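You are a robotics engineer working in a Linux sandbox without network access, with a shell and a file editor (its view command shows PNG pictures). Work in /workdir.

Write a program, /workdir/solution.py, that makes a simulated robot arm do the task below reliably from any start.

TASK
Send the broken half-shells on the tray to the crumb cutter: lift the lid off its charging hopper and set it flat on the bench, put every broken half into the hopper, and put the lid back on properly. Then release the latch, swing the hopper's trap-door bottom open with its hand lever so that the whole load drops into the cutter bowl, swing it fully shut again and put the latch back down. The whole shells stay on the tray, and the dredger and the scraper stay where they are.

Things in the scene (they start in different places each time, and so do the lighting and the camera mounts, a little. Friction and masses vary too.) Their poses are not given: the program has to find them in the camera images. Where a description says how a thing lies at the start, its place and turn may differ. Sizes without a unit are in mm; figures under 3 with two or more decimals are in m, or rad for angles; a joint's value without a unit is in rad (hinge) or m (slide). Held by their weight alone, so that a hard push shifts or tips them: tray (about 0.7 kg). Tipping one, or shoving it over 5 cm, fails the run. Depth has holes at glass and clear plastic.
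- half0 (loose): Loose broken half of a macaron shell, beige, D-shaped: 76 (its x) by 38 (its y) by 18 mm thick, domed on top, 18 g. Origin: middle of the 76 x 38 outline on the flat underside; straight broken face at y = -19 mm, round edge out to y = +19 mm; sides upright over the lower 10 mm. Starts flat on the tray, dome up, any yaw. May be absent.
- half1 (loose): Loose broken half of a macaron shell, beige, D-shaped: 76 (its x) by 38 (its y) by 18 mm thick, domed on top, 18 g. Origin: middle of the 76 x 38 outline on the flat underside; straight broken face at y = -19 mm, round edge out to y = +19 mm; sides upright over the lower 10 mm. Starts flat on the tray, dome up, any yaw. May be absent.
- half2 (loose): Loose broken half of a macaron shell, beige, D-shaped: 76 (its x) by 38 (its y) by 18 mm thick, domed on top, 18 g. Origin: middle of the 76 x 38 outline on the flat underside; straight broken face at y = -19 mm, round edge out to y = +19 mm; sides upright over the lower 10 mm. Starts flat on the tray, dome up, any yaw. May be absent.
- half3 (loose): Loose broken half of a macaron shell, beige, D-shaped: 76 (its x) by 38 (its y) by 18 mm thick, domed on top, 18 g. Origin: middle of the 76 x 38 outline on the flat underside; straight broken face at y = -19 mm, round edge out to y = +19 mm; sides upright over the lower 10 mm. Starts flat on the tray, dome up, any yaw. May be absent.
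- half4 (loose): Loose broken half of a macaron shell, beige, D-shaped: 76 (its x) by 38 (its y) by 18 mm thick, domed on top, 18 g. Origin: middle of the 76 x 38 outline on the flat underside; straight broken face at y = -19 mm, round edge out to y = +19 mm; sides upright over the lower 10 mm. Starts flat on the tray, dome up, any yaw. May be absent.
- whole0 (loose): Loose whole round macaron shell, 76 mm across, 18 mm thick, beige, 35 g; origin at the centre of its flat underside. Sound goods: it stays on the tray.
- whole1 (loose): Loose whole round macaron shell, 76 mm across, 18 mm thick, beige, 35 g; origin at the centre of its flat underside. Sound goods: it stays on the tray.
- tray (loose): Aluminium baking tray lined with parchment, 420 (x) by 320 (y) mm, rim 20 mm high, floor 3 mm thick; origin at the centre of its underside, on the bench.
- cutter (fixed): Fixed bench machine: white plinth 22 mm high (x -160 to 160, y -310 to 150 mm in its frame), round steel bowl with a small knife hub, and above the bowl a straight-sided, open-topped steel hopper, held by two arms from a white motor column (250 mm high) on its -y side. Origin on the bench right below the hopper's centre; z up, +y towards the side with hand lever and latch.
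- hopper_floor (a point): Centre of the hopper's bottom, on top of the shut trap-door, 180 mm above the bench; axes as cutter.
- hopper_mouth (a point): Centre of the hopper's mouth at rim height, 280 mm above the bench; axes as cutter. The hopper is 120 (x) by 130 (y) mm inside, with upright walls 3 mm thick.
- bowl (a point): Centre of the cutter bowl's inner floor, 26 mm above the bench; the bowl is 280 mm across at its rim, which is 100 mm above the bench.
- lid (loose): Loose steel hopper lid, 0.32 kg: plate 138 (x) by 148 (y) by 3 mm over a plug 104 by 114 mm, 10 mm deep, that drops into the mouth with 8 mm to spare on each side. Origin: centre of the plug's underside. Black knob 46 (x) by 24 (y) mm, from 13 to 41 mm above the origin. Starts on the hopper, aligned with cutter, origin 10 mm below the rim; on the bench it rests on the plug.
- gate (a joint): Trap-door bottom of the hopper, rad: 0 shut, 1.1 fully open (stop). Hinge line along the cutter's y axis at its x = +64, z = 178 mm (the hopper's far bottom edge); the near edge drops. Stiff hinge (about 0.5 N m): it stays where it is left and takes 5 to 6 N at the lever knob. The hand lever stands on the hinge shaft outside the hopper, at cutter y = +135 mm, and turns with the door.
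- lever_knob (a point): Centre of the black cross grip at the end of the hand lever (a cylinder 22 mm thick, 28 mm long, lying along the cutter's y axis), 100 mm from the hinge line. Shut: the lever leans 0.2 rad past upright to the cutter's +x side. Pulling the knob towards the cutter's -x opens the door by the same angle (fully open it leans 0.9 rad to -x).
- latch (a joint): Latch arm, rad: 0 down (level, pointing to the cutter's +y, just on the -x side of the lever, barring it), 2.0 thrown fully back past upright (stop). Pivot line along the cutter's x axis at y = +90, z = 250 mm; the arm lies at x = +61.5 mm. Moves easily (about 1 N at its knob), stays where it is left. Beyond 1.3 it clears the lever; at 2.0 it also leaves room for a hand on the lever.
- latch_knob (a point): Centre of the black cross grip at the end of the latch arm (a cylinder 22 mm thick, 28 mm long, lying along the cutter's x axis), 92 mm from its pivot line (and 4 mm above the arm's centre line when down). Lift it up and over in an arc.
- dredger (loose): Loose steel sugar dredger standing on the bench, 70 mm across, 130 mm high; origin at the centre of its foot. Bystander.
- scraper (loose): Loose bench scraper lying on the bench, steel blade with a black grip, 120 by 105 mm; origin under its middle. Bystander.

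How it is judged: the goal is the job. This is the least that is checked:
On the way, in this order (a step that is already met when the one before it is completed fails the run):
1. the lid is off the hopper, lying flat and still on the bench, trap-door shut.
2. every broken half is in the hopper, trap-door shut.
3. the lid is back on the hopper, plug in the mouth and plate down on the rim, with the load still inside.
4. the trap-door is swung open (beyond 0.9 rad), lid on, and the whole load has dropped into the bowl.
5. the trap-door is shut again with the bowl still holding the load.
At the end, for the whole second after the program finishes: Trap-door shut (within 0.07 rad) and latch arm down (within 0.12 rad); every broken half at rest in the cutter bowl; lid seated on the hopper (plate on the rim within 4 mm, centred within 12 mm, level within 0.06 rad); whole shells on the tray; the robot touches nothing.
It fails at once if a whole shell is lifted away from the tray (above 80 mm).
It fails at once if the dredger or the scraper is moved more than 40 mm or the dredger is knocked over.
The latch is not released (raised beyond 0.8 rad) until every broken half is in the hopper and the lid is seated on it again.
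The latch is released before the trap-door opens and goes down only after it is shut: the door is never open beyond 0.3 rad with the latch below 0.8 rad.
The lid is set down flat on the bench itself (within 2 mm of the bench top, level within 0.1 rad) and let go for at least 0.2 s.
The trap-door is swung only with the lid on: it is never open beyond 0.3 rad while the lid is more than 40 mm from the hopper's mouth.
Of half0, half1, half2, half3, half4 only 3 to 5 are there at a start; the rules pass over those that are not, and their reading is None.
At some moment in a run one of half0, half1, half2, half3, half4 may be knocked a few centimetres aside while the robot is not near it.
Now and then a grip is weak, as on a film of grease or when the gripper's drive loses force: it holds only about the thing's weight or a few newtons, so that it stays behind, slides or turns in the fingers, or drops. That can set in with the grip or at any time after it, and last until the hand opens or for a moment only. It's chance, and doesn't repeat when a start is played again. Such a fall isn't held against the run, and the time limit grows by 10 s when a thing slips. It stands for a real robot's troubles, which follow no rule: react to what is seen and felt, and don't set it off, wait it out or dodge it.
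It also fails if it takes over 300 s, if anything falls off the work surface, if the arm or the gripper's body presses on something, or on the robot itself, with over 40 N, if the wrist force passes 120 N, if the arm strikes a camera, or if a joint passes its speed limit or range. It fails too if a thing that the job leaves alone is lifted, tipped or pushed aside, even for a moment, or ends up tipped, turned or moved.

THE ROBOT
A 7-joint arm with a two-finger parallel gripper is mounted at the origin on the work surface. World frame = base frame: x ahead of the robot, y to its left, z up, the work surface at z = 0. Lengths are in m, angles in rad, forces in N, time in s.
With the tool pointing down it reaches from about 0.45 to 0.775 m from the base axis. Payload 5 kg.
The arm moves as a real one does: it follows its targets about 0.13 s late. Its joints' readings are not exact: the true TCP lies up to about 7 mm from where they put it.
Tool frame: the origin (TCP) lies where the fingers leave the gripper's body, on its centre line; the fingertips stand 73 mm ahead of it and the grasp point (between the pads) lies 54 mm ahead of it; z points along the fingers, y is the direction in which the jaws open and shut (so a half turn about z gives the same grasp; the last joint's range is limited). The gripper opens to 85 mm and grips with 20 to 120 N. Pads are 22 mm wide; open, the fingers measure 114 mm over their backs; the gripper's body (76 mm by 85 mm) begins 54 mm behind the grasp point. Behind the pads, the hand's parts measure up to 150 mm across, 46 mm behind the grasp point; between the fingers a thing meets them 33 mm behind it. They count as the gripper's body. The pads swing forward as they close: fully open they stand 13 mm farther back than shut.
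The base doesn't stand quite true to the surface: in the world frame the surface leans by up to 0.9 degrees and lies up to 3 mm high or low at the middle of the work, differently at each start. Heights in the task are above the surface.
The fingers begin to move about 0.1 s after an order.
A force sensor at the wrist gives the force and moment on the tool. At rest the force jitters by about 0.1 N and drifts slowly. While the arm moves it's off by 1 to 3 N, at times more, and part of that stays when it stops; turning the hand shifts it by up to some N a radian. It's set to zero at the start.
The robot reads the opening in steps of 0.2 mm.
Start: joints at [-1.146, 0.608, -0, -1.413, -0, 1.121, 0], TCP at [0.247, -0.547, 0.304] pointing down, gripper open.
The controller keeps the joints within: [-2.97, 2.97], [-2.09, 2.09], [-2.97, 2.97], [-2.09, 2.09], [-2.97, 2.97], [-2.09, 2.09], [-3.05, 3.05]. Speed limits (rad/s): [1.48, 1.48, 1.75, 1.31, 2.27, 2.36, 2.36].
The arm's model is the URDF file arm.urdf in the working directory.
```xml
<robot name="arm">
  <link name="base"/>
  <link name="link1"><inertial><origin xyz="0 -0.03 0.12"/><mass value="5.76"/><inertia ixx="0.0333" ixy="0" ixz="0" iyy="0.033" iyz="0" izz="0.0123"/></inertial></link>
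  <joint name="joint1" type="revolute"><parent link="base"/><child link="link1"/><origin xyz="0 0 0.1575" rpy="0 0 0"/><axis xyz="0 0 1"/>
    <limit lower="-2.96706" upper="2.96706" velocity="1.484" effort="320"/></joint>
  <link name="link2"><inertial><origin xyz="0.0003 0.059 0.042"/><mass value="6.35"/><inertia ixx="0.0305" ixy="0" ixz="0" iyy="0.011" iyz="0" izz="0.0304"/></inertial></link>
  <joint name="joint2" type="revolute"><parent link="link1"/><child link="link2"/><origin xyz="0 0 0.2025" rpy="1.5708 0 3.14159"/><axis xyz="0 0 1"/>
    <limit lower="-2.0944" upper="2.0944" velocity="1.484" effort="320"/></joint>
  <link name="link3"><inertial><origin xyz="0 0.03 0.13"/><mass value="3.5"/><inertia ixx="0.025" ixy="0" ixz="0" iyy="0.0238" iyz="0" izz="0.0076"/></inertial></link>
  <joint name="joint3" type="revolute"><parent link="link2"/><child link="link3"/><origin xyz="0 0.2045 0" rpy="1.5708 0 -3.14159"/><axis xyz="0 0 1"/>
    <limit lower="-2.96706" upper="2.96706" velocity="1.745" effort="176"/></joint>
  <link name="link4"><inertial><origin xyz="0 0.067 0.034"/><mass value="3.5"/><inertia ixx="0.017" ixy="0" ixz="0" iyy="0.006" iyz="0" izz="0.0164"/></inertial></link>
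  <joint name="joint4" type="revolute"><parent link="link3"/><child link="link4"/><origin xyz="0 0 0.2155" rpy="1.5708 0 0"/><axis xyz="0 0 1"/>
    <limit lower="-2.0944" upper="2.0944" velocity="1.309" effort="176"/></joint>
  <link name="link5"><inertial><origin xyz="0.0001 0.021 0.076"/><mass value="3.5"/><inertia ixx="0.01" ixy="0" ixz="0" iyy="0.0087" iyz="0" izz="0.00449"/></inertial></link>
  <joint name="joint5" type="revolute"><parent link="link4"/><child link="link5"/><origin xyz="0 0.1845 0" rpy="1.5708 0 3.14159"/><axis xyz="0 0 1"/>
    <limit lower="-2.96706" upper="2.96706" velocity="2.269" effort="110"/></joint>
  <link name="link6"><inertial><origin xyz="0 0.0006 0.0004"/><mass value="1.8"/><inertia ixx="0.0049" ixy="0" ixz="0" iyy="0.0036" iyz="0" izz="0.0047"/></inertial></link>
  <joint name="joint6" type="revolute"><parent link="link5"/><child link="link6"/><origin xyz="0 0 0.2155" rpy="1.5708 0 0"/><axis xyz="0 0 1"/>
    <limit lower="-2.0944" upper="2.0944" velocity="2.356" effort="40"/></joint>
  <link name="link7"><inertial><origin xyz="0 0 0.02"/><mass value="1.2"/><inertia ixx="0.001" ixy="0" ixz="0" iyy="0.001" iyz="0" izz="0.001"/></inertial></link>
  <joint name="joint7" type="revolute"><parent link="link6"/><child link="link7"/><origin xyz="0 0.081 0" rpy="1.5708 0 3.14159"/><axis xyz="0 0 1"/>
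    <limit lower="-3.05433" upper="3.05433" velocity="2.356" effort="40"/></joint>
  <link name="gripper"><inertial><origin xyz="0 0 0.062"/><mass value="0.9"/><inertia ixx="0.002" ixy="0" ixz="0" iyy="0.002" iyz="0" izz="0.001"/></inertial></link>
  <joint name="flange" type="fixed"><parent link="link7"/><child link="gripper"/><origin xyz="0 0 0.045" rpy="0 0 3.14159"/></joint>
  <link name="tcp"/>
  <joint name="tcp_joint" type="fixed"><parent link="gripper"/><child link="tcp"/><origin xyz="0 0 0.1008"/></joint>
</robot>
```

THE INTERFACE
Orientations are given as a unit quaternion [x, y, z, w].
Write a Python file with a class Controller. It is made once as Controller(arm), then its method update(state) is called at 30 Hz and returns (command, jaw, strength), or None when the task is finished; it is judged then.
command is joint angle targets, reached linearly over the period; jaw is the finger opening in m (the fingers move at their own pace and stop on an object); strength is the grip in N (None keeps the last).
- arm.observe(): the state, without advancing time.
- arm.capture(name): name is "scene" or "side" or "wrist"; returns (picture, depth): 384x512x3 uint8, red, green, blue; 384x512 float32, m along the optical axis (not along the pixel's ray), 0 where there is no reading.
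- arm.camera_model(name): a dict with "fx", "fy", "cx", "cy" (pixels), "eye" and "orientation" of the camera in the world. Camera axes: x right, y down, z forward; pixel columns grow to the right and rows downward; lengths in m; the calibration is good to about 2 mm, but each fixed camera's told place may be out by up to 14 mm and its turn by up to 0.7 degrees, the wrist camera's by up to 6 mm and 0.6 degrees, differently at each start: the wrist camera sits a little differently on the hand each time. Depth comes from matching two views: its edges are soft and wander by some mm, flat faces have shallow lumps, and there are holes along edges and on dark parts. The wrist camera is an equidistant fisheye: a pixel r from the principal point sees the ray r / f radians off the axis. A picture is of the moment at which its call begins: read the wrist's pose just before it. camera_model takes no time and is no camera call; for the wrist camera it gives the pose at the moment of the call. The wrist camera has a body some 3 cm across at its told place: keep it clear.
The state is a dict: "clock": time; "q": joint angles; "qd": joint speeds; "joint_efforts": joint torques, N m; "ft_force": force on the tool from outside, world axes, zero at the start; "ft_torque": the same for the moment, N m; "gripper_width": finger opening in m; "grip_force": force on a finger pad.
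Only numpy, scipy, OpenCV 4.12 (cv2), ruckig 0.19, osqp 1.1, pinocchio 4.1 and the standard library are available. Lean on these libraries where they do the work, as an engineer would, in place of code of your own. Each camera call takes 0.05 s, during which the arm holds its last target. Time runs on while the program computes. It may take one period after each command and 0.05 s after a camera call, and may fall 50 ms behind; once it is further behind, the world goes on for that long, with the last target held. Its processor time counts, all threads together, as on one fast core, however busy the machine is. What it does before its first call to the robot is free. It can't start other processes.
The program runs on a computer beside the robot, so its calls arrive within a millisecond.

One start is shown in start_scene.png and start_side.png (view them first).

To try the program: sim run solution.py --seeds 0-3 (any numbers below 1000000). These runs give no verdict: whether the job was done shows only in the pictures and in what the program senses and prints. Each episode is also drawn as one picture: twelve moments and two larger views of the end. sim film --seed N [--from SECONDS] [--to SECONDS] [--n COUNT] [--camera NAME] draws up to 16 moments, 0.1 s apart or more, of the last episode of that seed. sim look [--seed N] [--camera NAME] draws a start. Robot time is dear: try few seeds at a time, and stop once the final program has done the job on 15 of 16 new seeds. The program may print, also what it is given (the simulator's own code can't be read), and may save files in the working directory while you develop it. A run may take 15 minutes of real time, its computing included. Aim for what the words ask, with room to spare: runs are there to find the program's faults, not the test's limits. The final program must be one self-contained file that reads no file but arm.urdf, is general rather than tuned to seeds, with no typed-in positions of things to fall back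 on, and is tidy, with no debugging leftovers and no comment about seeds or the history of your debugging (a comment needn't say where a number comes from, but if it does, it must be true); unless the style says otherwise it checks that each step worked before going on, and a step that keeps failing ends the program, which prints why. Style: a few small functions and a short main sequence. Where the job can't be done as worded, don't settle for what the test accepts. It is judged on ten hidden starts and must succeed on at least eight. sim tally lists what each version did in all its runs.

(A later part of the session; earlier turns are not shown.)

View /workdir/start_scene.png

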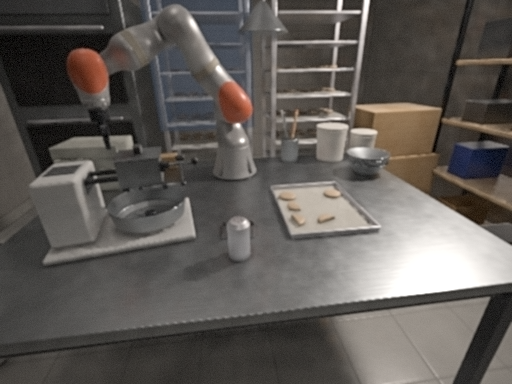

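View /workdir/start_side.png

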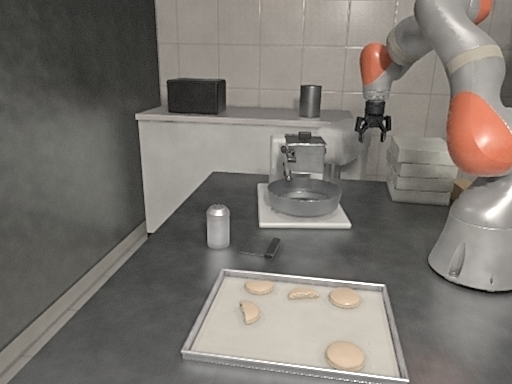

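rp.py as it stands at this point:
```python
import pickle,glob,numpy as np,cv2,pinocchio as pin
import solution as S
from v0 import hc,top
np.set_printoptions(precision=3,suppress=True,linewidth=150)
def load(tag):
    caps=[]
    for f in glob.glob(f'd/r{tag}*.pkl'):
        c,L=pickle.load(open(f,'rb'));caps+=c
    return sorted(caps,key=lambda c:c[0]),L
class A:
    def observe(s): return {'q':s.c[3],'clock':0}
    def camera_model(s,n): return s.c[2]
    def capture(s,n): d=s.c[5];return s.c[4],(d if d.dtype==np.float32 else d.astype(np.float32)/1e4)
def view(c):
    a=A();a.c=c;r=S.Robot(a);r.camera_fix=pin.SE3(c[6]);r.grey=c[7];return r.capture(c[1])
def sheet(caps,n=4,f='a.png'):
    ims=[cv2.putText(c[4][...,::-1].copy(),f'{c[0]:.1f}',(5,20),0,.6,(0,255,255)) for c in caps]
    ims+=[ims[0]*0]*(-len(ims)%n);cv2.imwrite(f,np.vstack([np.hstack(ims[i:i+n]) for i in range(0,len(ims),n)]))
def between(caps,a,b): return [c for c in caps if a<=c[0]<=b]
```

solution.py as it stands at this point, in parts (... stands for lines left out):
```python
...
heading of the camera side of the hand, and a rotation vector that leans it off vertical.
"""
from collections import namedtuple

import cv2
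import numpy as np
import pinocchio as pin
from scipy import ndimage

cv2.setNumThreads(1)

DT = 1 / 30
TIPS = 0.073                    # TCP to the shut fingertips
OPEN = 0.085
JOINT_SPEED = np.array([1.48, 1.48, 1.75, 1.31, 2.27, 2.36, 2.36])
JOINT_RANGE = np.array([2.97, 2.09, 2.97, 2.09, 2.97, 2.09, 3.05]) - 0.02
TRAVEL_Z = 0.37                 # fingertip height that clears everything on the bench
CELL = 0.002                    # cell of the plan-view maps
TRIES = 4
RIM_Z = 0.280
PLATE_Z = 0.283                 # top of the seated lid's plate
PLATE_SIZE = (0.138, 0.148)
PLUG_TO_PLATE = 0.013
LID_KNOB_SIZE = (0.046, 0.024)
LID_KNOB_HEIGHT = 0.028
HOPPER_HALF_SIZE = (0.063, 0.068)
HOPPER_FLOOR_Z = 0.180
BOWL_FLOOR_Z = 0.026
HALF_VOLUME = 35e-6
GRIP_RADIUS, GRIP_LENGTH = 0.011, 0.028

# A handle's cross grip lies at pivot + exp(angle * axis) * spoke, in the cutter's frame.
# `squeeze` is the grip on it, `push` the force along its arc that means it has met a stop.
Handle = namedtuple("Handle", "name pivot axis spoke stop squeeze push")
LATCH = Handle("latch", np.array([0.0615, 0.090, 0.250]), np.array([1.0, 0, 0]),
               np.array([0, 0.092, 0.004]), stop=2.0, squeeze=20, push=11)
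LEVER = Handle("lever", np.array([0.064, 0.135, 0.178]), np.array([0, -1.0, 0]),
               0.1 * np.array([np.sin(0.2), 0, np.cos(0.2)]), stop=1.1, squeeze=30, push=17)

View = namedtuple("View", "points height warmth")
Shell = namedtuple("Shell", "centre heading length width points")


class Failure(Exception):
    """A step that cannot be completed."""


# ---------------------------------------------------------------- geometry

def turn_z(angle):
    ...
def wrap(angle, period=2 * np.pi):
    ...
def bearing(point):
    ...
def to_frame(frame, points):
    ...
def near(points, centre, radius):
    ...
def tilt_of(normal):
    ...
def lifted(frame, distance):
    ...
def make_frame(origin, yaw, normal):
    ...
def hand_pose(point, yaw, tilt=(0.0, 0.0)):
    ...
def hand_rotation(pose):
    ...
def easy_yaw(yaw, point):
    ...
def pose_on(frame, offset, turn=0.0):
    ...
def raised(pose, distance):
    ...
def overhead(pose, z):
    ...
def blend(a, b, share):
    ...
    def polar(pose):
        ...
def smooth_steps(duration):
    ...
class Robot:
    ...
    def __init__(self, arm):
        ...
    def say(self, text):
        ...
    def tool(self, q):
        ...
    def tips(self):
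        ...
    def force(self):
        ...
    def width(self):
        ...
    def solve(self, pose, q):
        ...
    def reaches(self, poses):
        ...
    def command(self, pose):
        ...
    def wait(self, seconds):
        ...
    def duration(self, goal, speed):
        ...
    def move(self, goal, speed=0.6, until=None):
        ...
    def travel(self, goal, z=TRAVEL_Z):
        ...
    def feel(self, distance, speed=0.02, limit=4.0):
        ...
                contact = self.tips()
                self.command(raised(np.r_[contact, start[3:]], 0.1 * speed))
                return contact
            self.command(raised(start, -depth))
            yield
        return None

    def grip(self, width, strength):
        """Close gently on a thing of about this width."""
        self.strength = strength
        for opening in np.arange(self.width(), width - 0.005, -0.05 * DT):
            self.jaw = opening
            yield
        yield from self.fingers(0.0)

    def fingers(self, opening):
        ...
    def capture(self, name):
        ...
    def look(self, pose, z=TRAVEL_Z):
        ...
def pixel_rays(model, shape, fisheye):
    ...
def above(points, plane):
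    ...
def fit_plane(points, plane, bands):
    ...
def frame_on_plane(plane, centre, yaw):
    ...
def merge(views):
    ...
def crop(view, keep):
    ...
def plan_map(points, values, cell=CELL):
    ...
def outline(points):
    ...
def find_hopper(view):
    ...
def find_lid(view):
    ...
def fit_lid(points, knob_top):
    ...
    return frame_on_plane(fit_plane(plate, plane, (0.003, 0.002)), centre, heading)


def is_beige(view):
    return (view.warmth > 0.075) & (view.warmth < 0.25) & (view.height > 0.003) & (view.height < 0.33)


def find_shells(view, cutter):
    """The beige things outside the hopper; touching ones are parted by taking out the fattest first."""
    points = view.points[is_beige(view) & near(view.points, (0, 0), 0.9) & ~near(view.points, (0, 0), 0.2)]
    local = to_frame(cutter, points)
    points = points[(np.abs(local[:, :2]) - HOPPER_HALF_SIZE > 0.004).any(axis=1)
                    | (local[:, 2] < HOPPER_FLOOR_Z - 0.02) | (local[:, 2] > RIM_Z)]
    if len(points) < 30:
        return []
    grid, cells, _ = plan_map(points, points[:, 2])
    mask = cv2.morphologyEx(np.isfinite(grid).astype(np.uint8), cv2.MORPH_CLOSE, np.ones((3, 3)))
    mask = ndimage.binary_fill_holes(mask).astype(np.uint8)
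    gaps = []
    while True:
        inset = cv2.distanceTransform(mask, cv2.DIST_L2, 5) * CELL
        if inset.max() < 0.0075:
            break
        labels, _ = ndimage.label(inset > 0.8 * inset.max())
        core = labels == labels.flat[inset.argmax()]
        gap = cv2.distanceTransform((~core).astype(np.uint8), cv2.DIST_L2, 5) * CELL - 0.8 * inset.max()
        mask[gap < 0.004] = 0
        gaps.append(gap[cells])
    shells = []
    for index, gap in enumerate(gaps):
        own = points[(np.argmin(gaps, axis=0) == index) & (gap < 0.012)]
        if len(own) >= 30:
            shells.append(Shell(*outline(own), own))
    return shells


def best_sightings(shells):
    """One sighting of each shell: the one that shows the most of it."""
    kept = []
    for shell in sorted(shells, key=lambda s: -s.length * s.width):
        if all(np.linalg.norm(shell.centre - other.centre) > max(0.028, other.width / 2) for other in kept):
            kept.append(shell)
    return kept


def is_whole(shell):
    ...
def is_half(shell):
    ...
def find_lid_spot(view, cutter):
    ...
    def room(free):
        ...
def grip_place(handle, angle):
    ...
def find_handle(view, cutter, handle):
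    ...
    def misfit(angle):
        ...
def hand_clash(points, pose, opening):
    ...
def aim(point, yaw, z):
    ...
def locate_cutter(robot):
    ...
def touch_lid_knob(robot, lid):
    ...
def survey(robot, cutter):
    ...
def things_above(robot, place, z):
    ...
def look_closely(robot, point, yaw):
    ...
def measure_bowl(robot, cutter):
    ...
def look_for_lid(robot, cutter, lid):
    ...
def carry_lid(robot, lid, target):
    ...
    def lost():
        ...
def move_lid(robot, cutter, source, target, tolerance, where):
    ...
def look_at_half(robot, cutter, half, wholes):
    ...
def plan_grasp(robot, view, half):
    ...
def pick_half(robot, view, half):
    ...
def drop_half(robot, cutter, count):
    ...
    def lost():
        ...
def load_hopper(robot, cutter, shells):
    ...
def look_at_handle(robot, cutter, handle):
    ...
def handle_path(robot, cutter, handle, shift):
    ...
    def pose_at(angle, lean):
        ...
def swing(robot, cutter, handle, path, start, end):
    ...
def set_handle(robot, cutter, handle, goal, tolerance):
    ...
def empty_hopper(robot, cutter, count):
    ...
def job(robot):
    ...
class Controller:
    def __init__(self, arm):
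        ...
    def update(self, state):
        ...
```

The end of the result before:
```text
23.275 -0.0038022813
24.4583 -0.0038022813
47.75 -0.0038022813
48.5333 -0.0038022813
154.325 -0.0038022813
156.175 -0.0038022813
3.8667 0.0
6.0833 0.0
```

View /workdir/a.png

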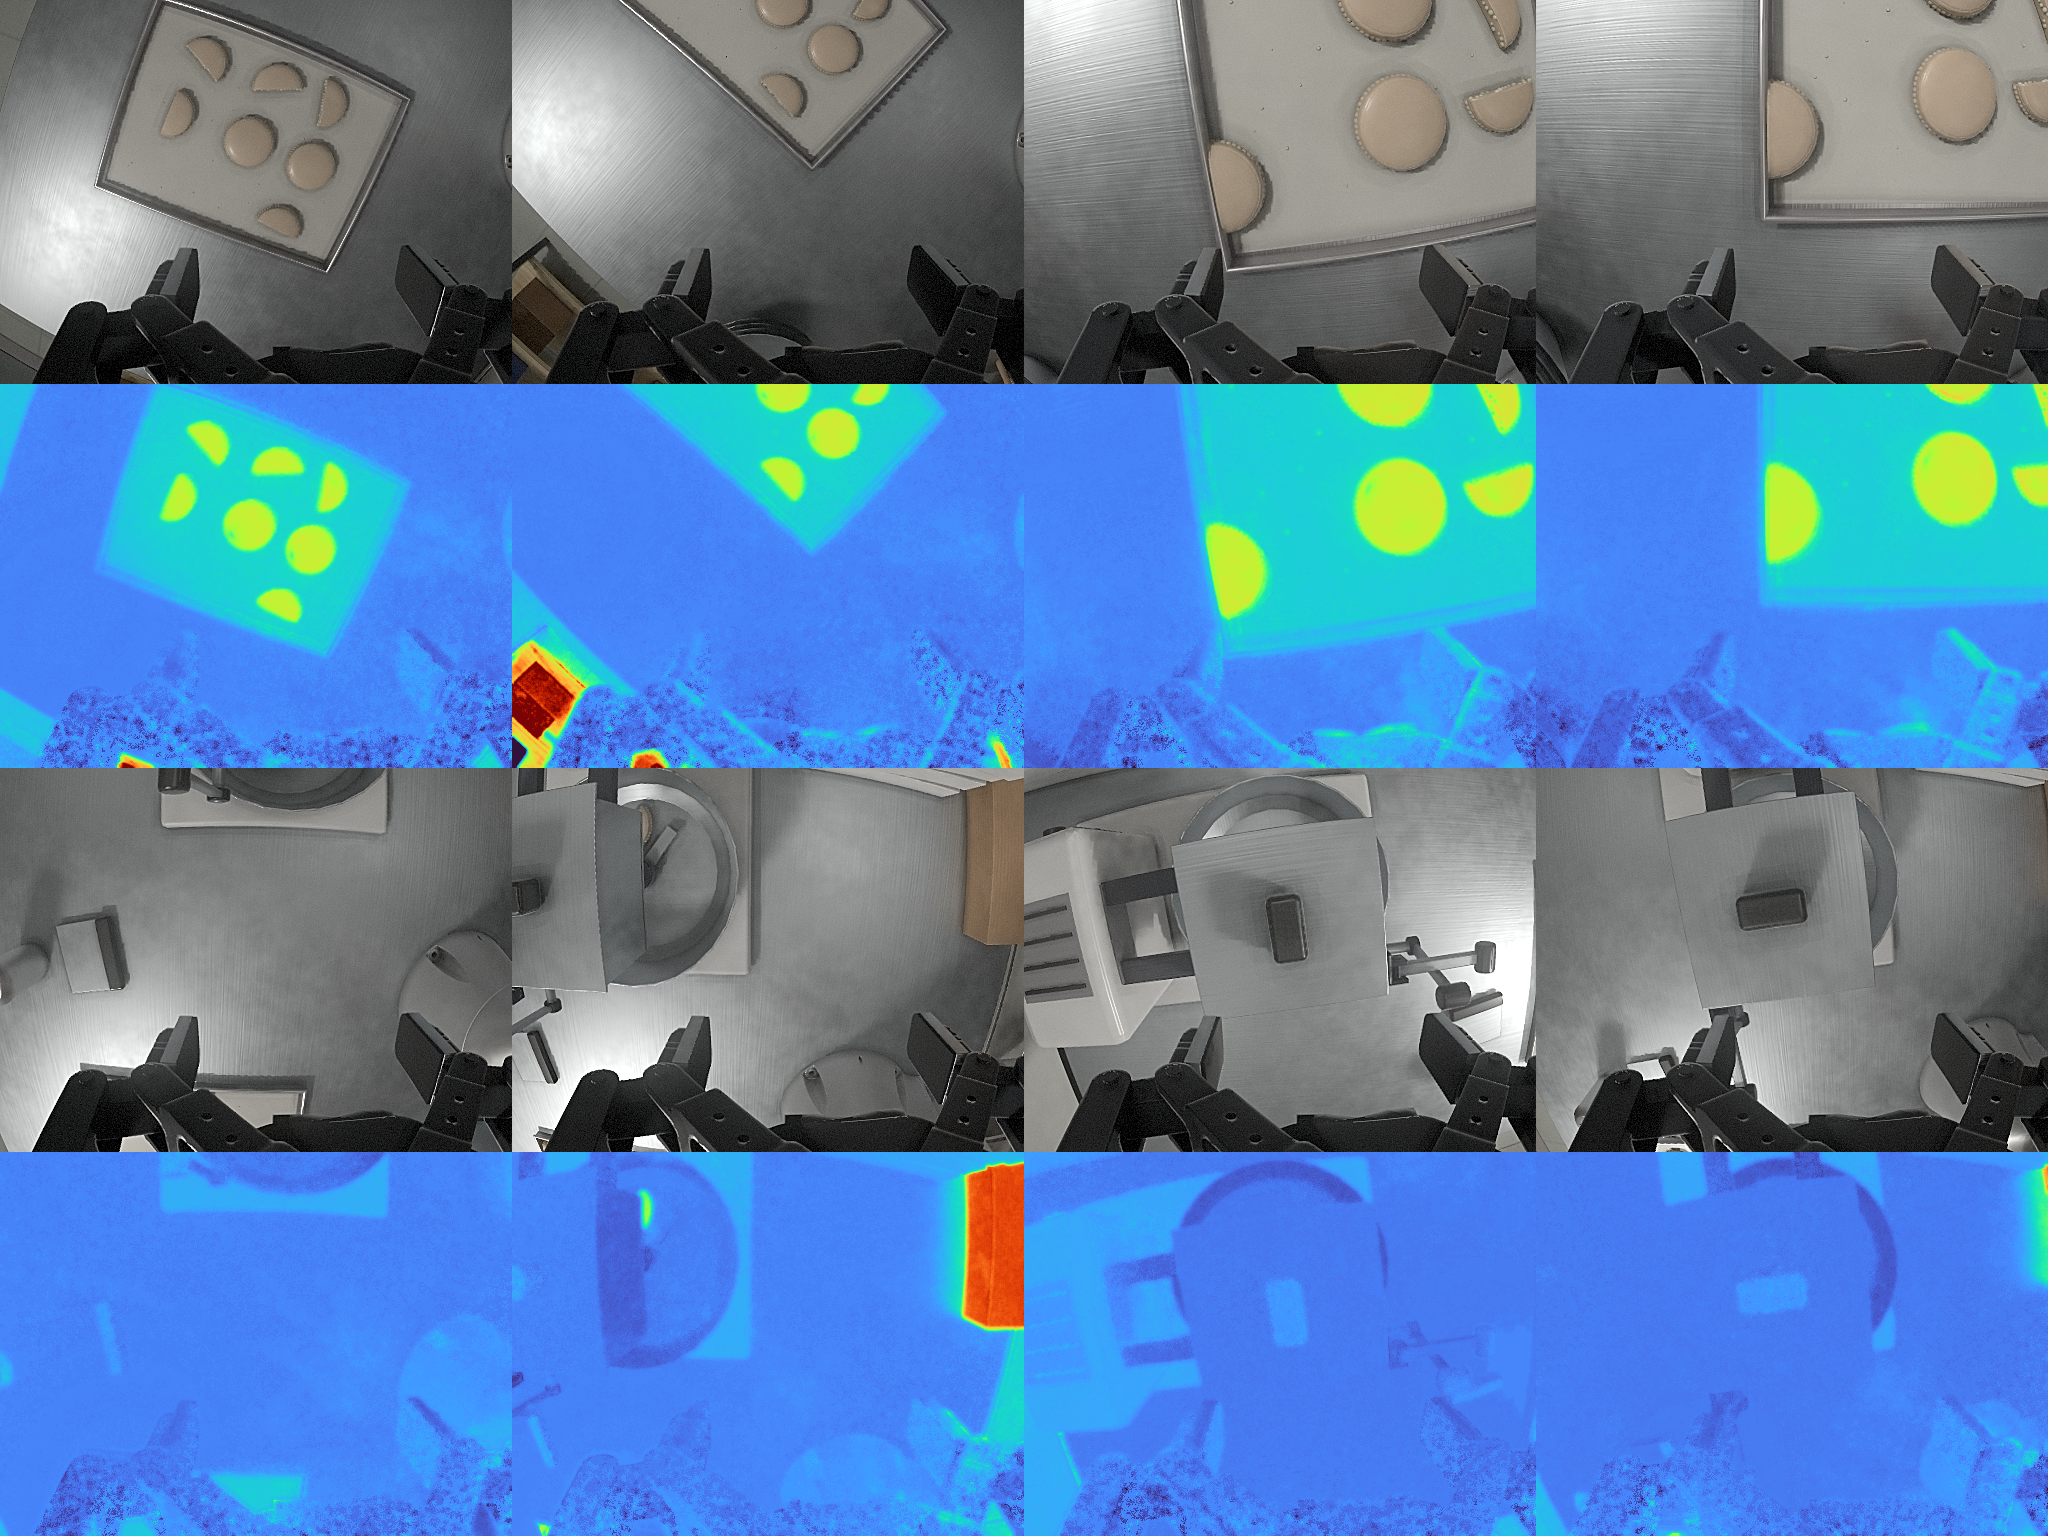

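```bash
cd /workdir; sim film --seed 9 --from 49 --to 57 --n 12 --camera side; python3 - <<'E'
from rp import *
caps,L=load('77917');c=between(caps,48,49)[0];v=view(c)
sheet(between(caps,48,97)[:12])
cv2.imwrite('b.png',cv2.resize(top(v.points,hc(v.height,-.005,.025)[:,0],np.ones(len(v.height),bool),.3,.52,.28,.5,.001),None,fx=3,fy=3))
E
```

View /workdir/pics/part_1_9.png

View /workdir/a.png

View /workdir/b.png

```text
picture: /workdir/pics/part_1_9.png
```

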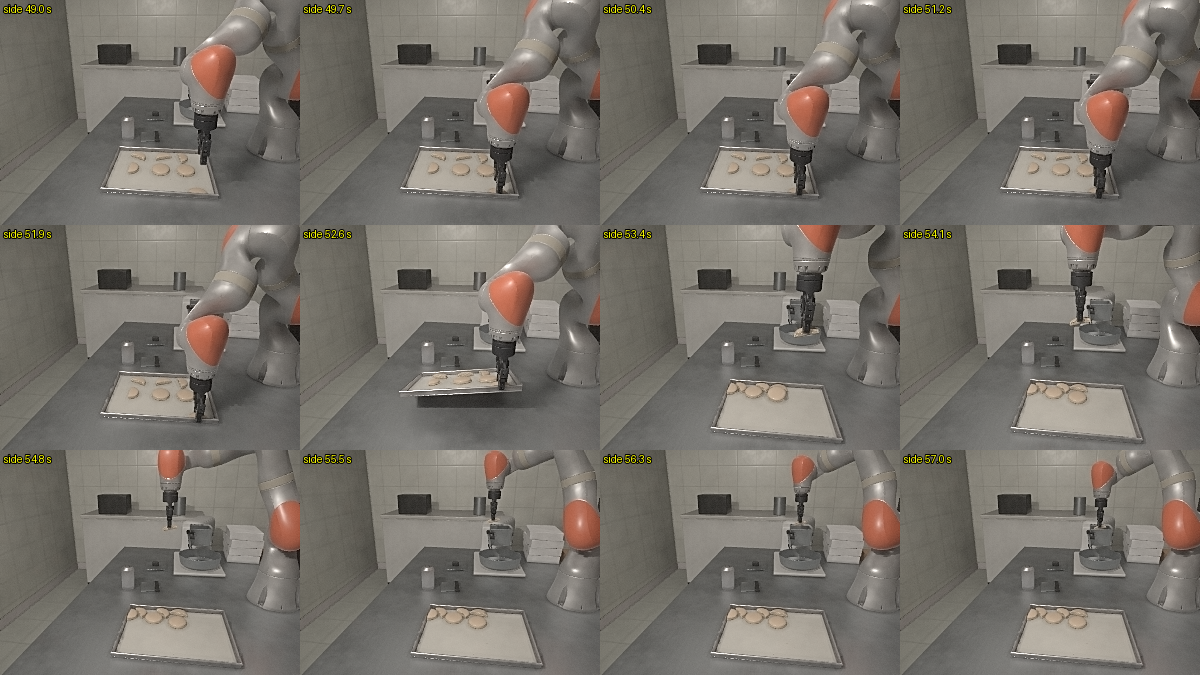

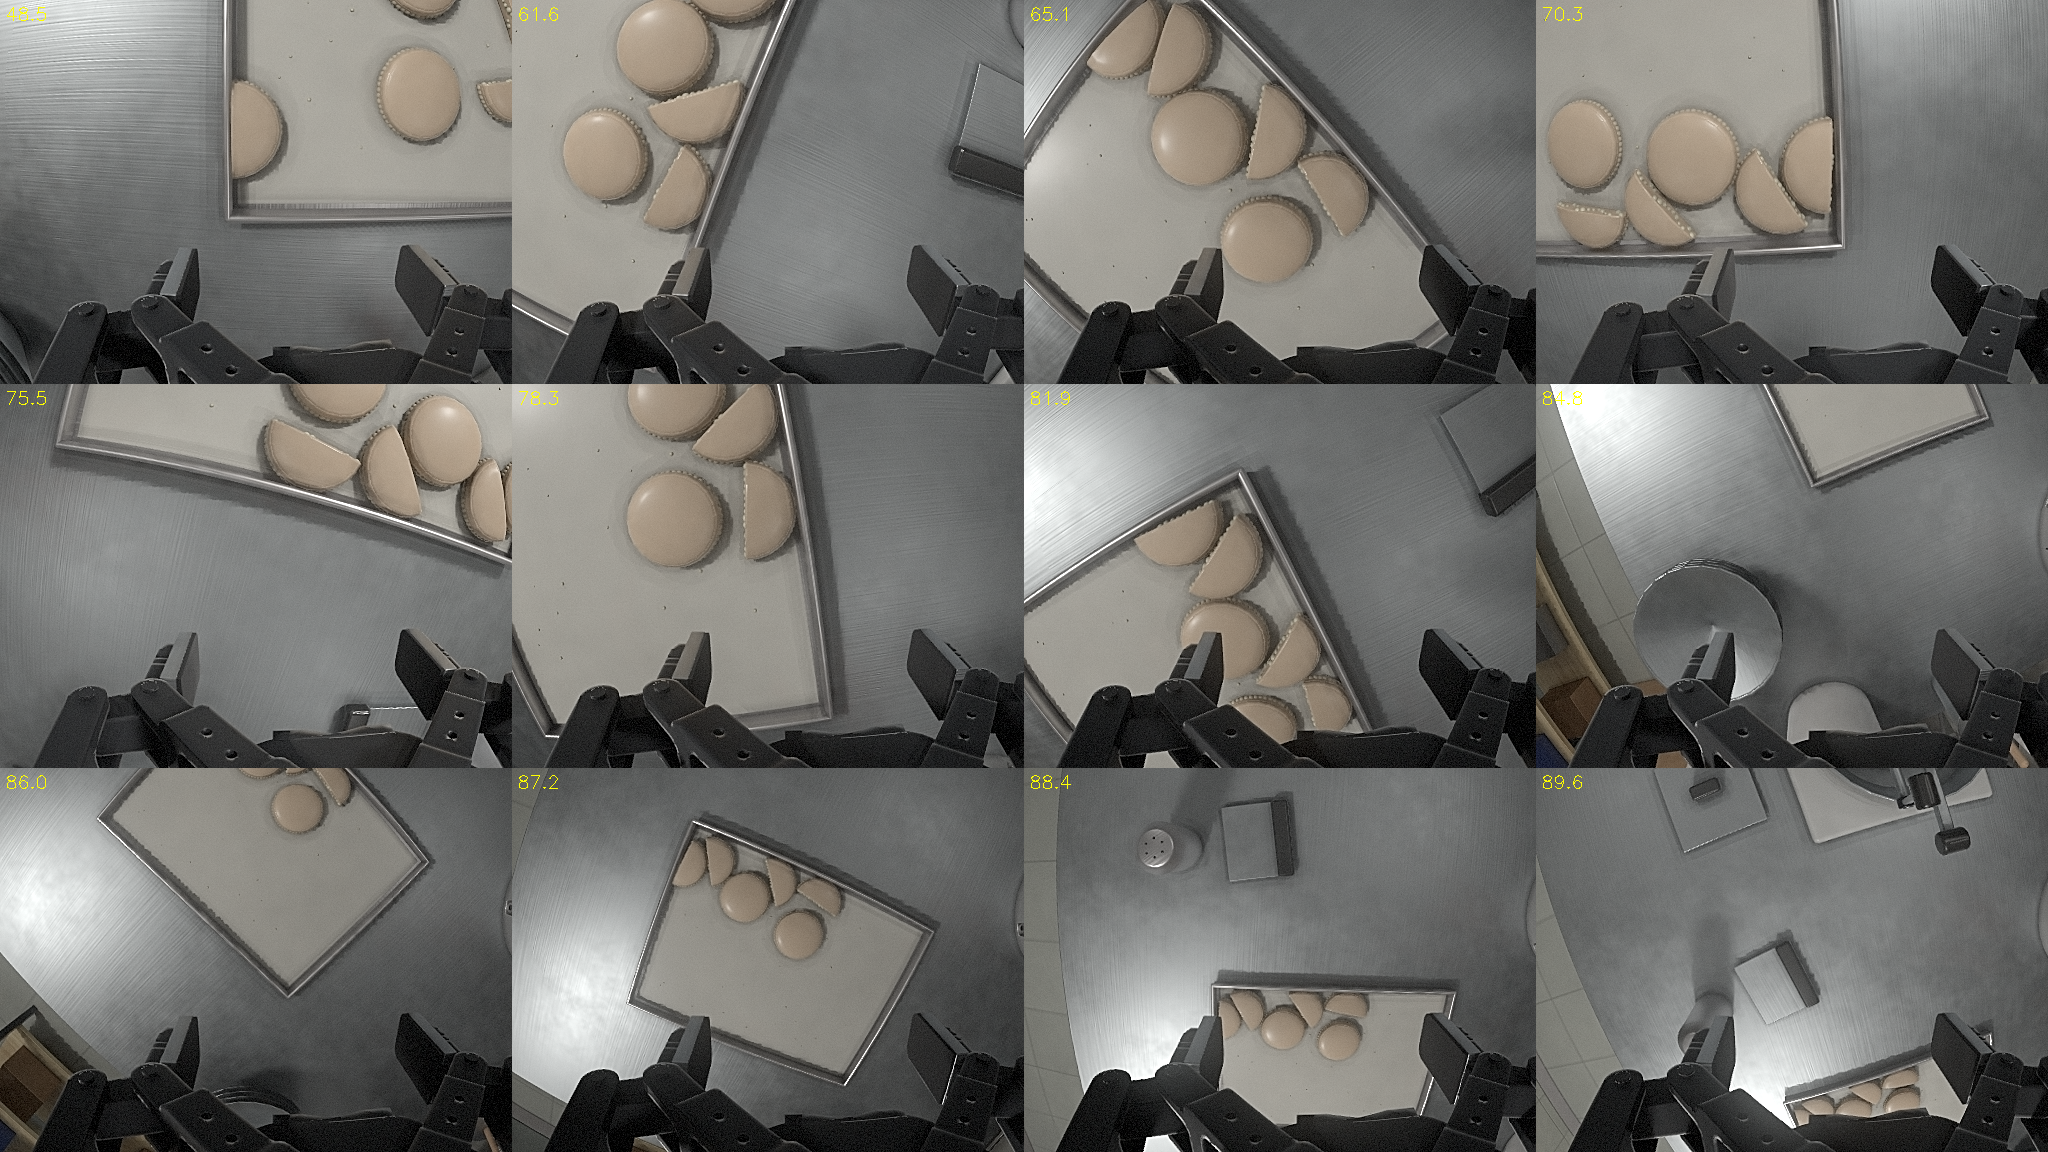

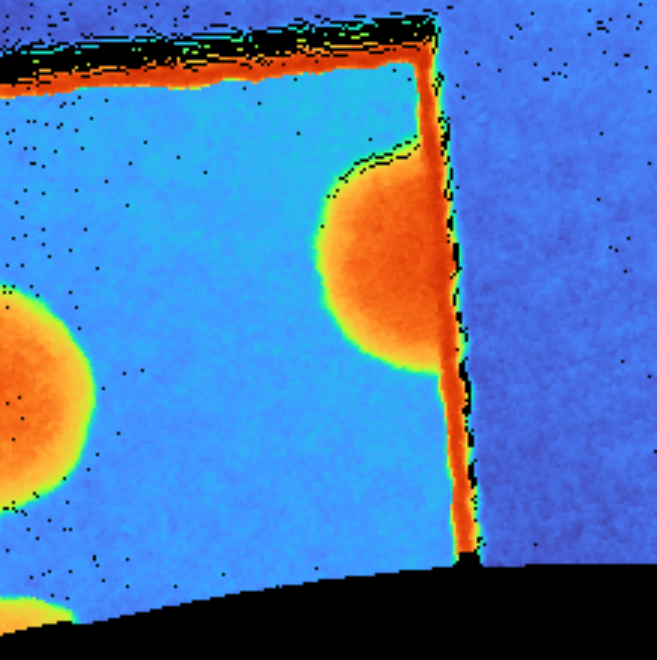

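```bash
cd /workdir; python3 - <<'E'
from rp import *
caps,L=load('77917');cs=between(caps,61,82);cs=[cs[1],cs[2],cs[5]]+between(caps,87,88)
a=[];b=[]
for c in cs:
    v=view(c);k=np.ones(len(v.height),bool)
    f=lambda col:cv2.resize(cv2.dilate(top(v.points,col[:,0],k,.38,.76,.11,.36,.001),np.ones((2,2))),None,fx=2,fy=2)
    a.append(f(hc(v.height,0.003,.023)));b.append(f(hc(v.warmth,0.02,.14)))
cv2.imwrite('a.png',np.vstack([np.hstack(a),np.hstack(b)]))
E
```

View /workdir/a.png

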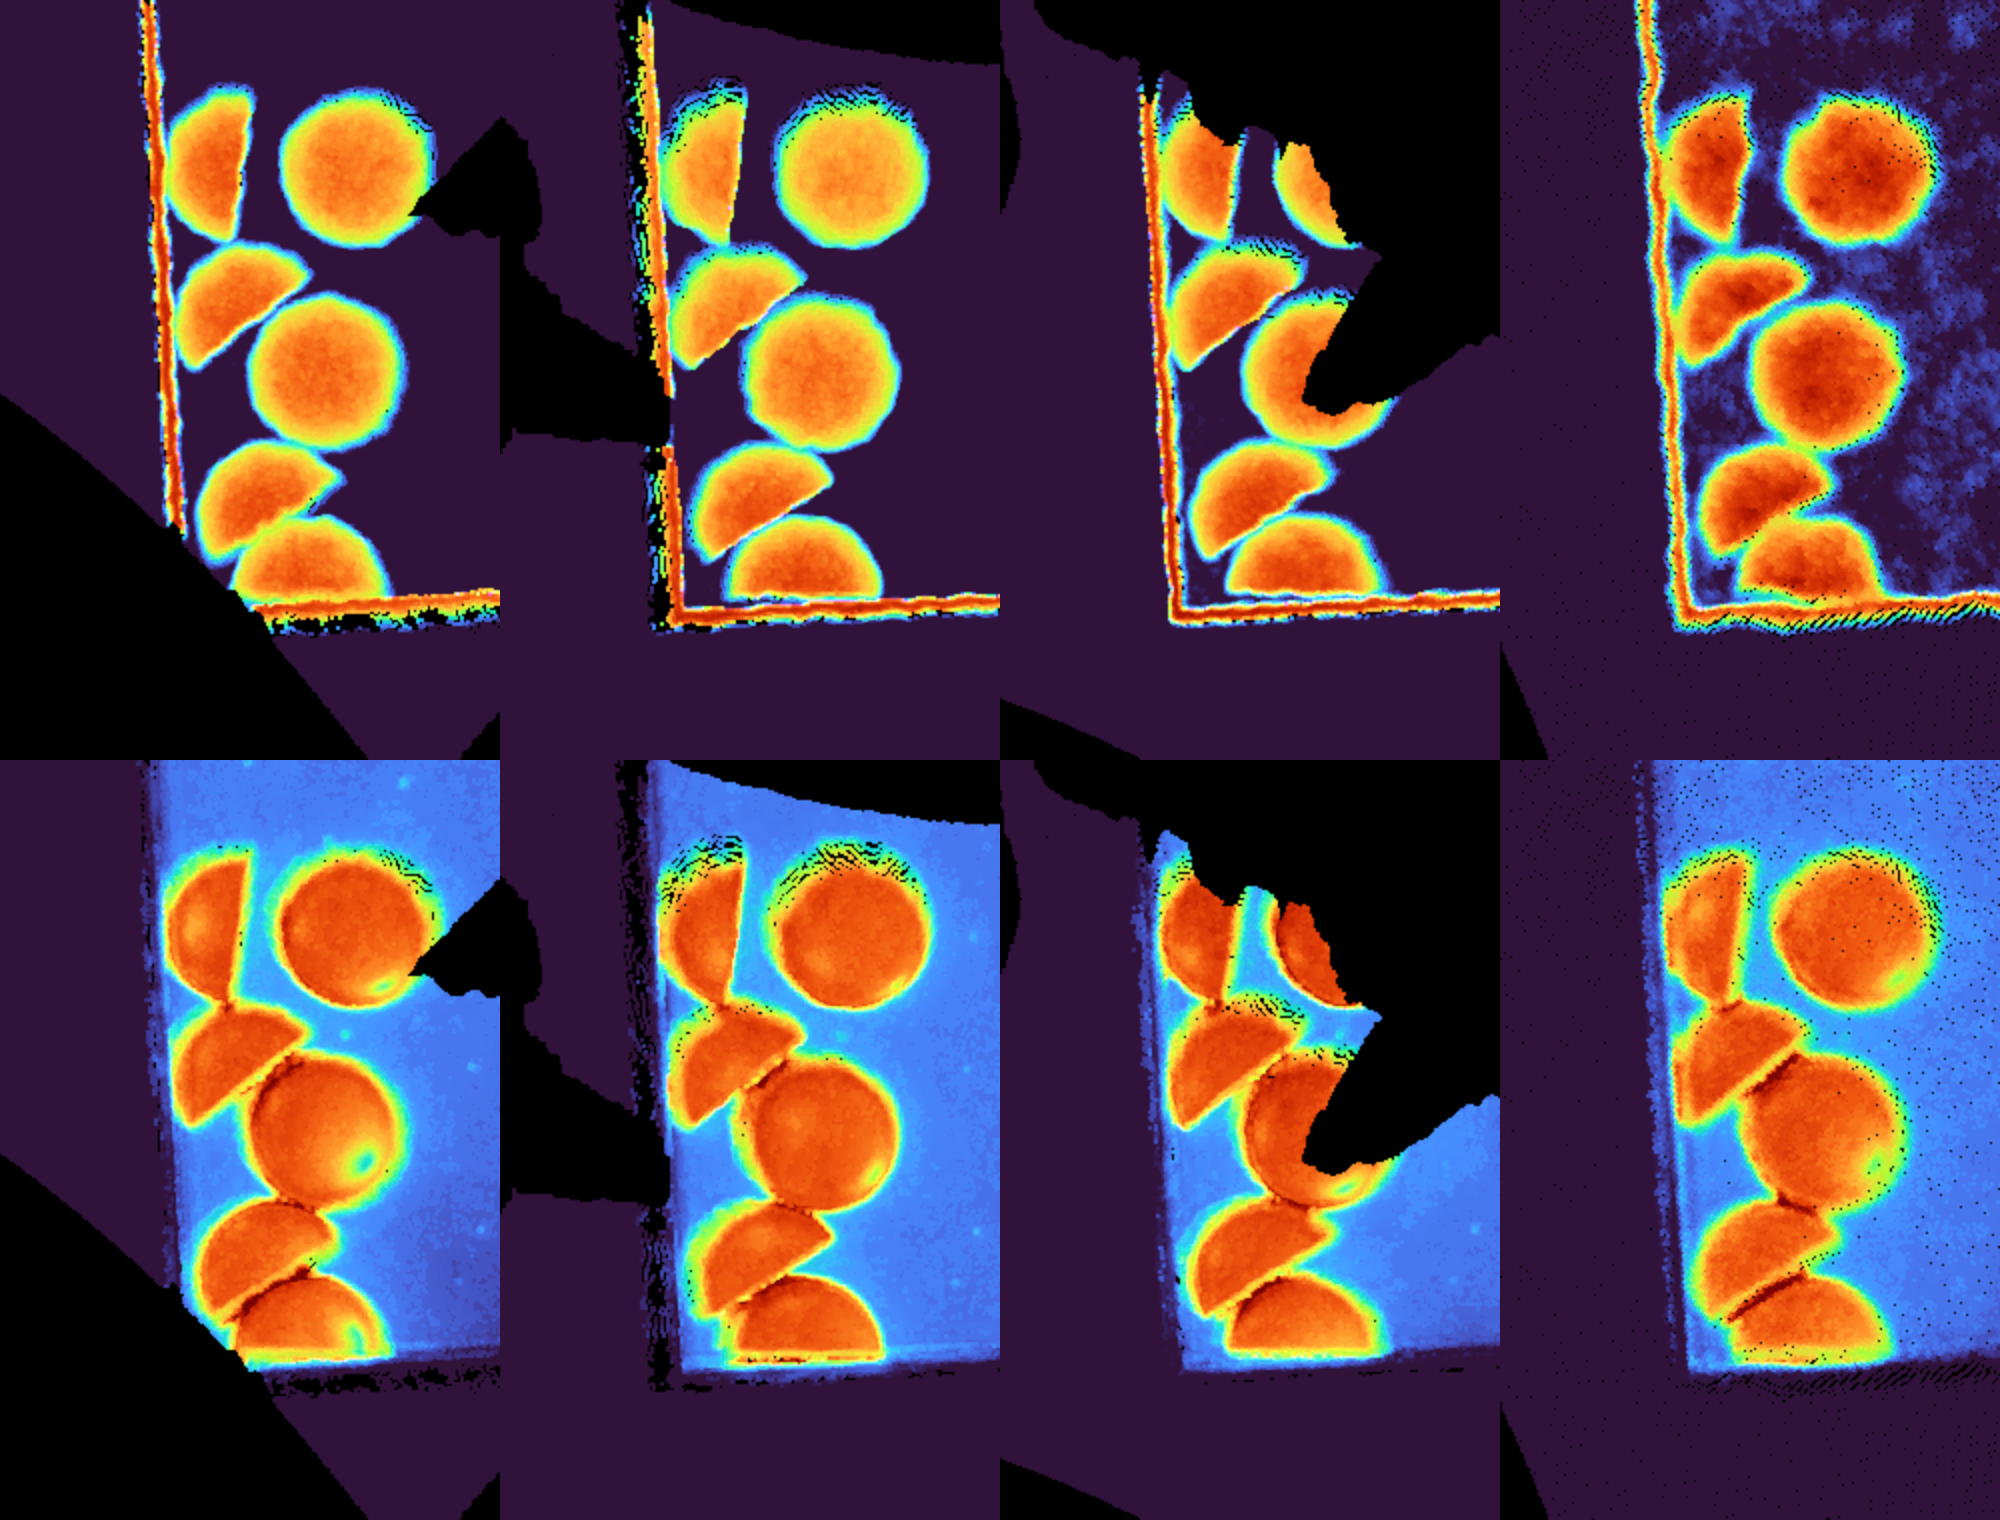

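```bash
cd /workdir; cat > ed.py <<'E'
s=open('solution.py').read()
def rep(a,b):
    global s
    assert s.count(a)==1,(a,s.count(a)); s=s.replace(a,b)
def sec(a,b,new):
    global s
    i=s.index(a);j=s.index(b,i);s=s[:i]+new+s[j:]
def save(): open('solution.py','w').write(s)
E
python3 - <<'E'
from ed import *
rep("from scipy import ndimage\n","from scipy import ndimage, spatial\n")
rep("HALF_VOLUME = 35e-6\n","SHELL_RADIUS = 0.038\nHALF_VOLUME = 35e-6\n")
rep('''"centre heading length width points")
''','''"centre heading length width points")
Grasp = namedtuple("Grasp", "centre yaw width opening preference")
''')
rep('''    def grip(self, width, strength):
        """Close gently on a thing of about this width."""''','''    def grip(self, width, strength, least=0.0):
        """Close gently on a thing of about this width, to no less than `least`."""''')
rep("        yield from self.fingers(0.0)\n","        yield from self.fingers(least)\n")
sec('def find_shells(','def best_sightings','''def shell_points(view, cutter):
    """The points on beige things that stand proud outside the hopper, without the clefts between them."""
    view = crop(view, near(view.points, (0, 0), 0.9) & ~near(view.points, (0, 0), 0.2) & (view.height > -0.02))
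    local = to_frame(cutter, view.points)
    view = crop(view, (np.abs(local[:, :2]) - HOPPER_HALF_SIZE > 0.004).any(axis=1)
                | (local[:, 2] < HOPPER_FLOOR_Z - 0.02) | (local[:, 2] > RIM_Z))
    beige = is_beige(view)
    if beige.sum() < 30:
        return view.points[:0], view.points[:0]
    top, cells, _ = plan_map(view.points, view.height)
    ground = cv2.erode(np.where(np.isfinite(top), top, 1).astype(np.float32), np.ones((45, 45)))
    filled = cv2.morphologyEx(np.maximum(top, -1), cv2.MORPH_CLOSE, np.ones((7, 7)))
    proud = beige & (view.height - ground[cells] > 0.009)
    return view.points[proud], view.points[proud & (filled[cells] - view.height < 0.004)]


def find_shells(view, cutter):
    """The shells in a view; touching ones are parted by taking out the fattest first."""
    points, crests = shell_points(view, cutter)
    if len(crests) < 30:
        return []
    grid, cells, _ = plan_map(np.vstack([points, crests]), np.r_[np.zeros(len(points)), np.ones(len(crests))])
    cells = tuple(index[:len(points)] for index in cells)
    empty = np.isinf(grid) & (cv2.morphologyEx((grid > 0).astype(np.uint8), cv2.MORPH_CLOSE, np.ones((3, 3))) > 0)
    mask = ndimage.binary_fill_holes((grid > 0) | empty).astype(np.uint8)
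    gaps = []
    while (inset := cv2.distanceTransform(mask, cv2.DIST_L2, 5) * CELL).max() > 0.007:
        labels, _ = ndimage.label(inset > 0.8 * inset.max())
        core = labels == labels.flat[inset.argmax()]
        gap = cv2.distanceTransform((~core).astype(np.uint8), cv2.DIST_L2, 5) * CELL - 0.8 * inset.max()
        mask[gap < 0.004] = 0
        gaps.append(gap[cells])
    pieces = [points[(np.argmin(gaps, axis=0) == index) & (gap < 0.012)] for index, gap in enumerate(gaps)]
    return [Shell(*outline(piece), piece) for piece in pieces if len(piece) >= 30]


''')
save()
E
cat > t1.py <<'E'
from rp import *
import time
far=pin.SE3(np.eye(3),np.array([.363,-.399,.008]))
caps,L=load('77917');cs=between(caps,48,82)[:7]+between(caps,87,88)
a=[]
for c in cs:
    v=view(c);t=time.time();sh=S.find_shells(v,far);print(round(time.time()-t,3),[(int(s.length*1e3),int(s.width*1e3)) for s in sh])
    col=np.repeat(np.clip(v.height*5000+30,0,160).astype(np.uint8)[:,None],3,1);P=v.points
    im=top(P,col,np.ones(len(P),bool),.33,.76,.11,.45,.001)
    for s in sh:
        q=((s.points[:,:2]-[.33,.11])*1000).astype(np.int32)[:,::-1];cv2.polylines(im,[cv2.convexHull(q.copy())],True,(0,255,0) if S.is_half(s) else (0,0,255))
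    a.append(cv2.resize(im,None,fx=1.5,fy=1.5))
cv2.imwrite('a.png',np.vstack([np.hstack(a[:4]),np.hstack(a[4:])]))
E
python3 t1.py
```

View /workdir/a.png

```text
0.05 [(74, 73), (77, 38), (36, 32), (52, 13)]
0.055 [(73, 72), (76, 73), (74, 41), (74, 42), (44, 15)]
0.05 [(78, 74), (74, 73), (77, 52), (76, 43), (63, 43), (74, 41)]
0.04 [(74, 74), (95, 74), (73, 44), (74, 42), (72, 43), (72, 41)]
0.04 [(79, 74), (74, 56), (73, 48), (73, 41), (71, 29)]
0.043 [(75, 74), (73, 50), (71, 48), (72, 41)]
0.043 [(75, 43), (72, 42), (63, 40), (75, 40), (62, 35), (55, 22), (45, 32), (31, 21)]
0.035 [(75, 72), (88, 74), (68, 47), (68, 45), (68, 42), (71, 49)]
```

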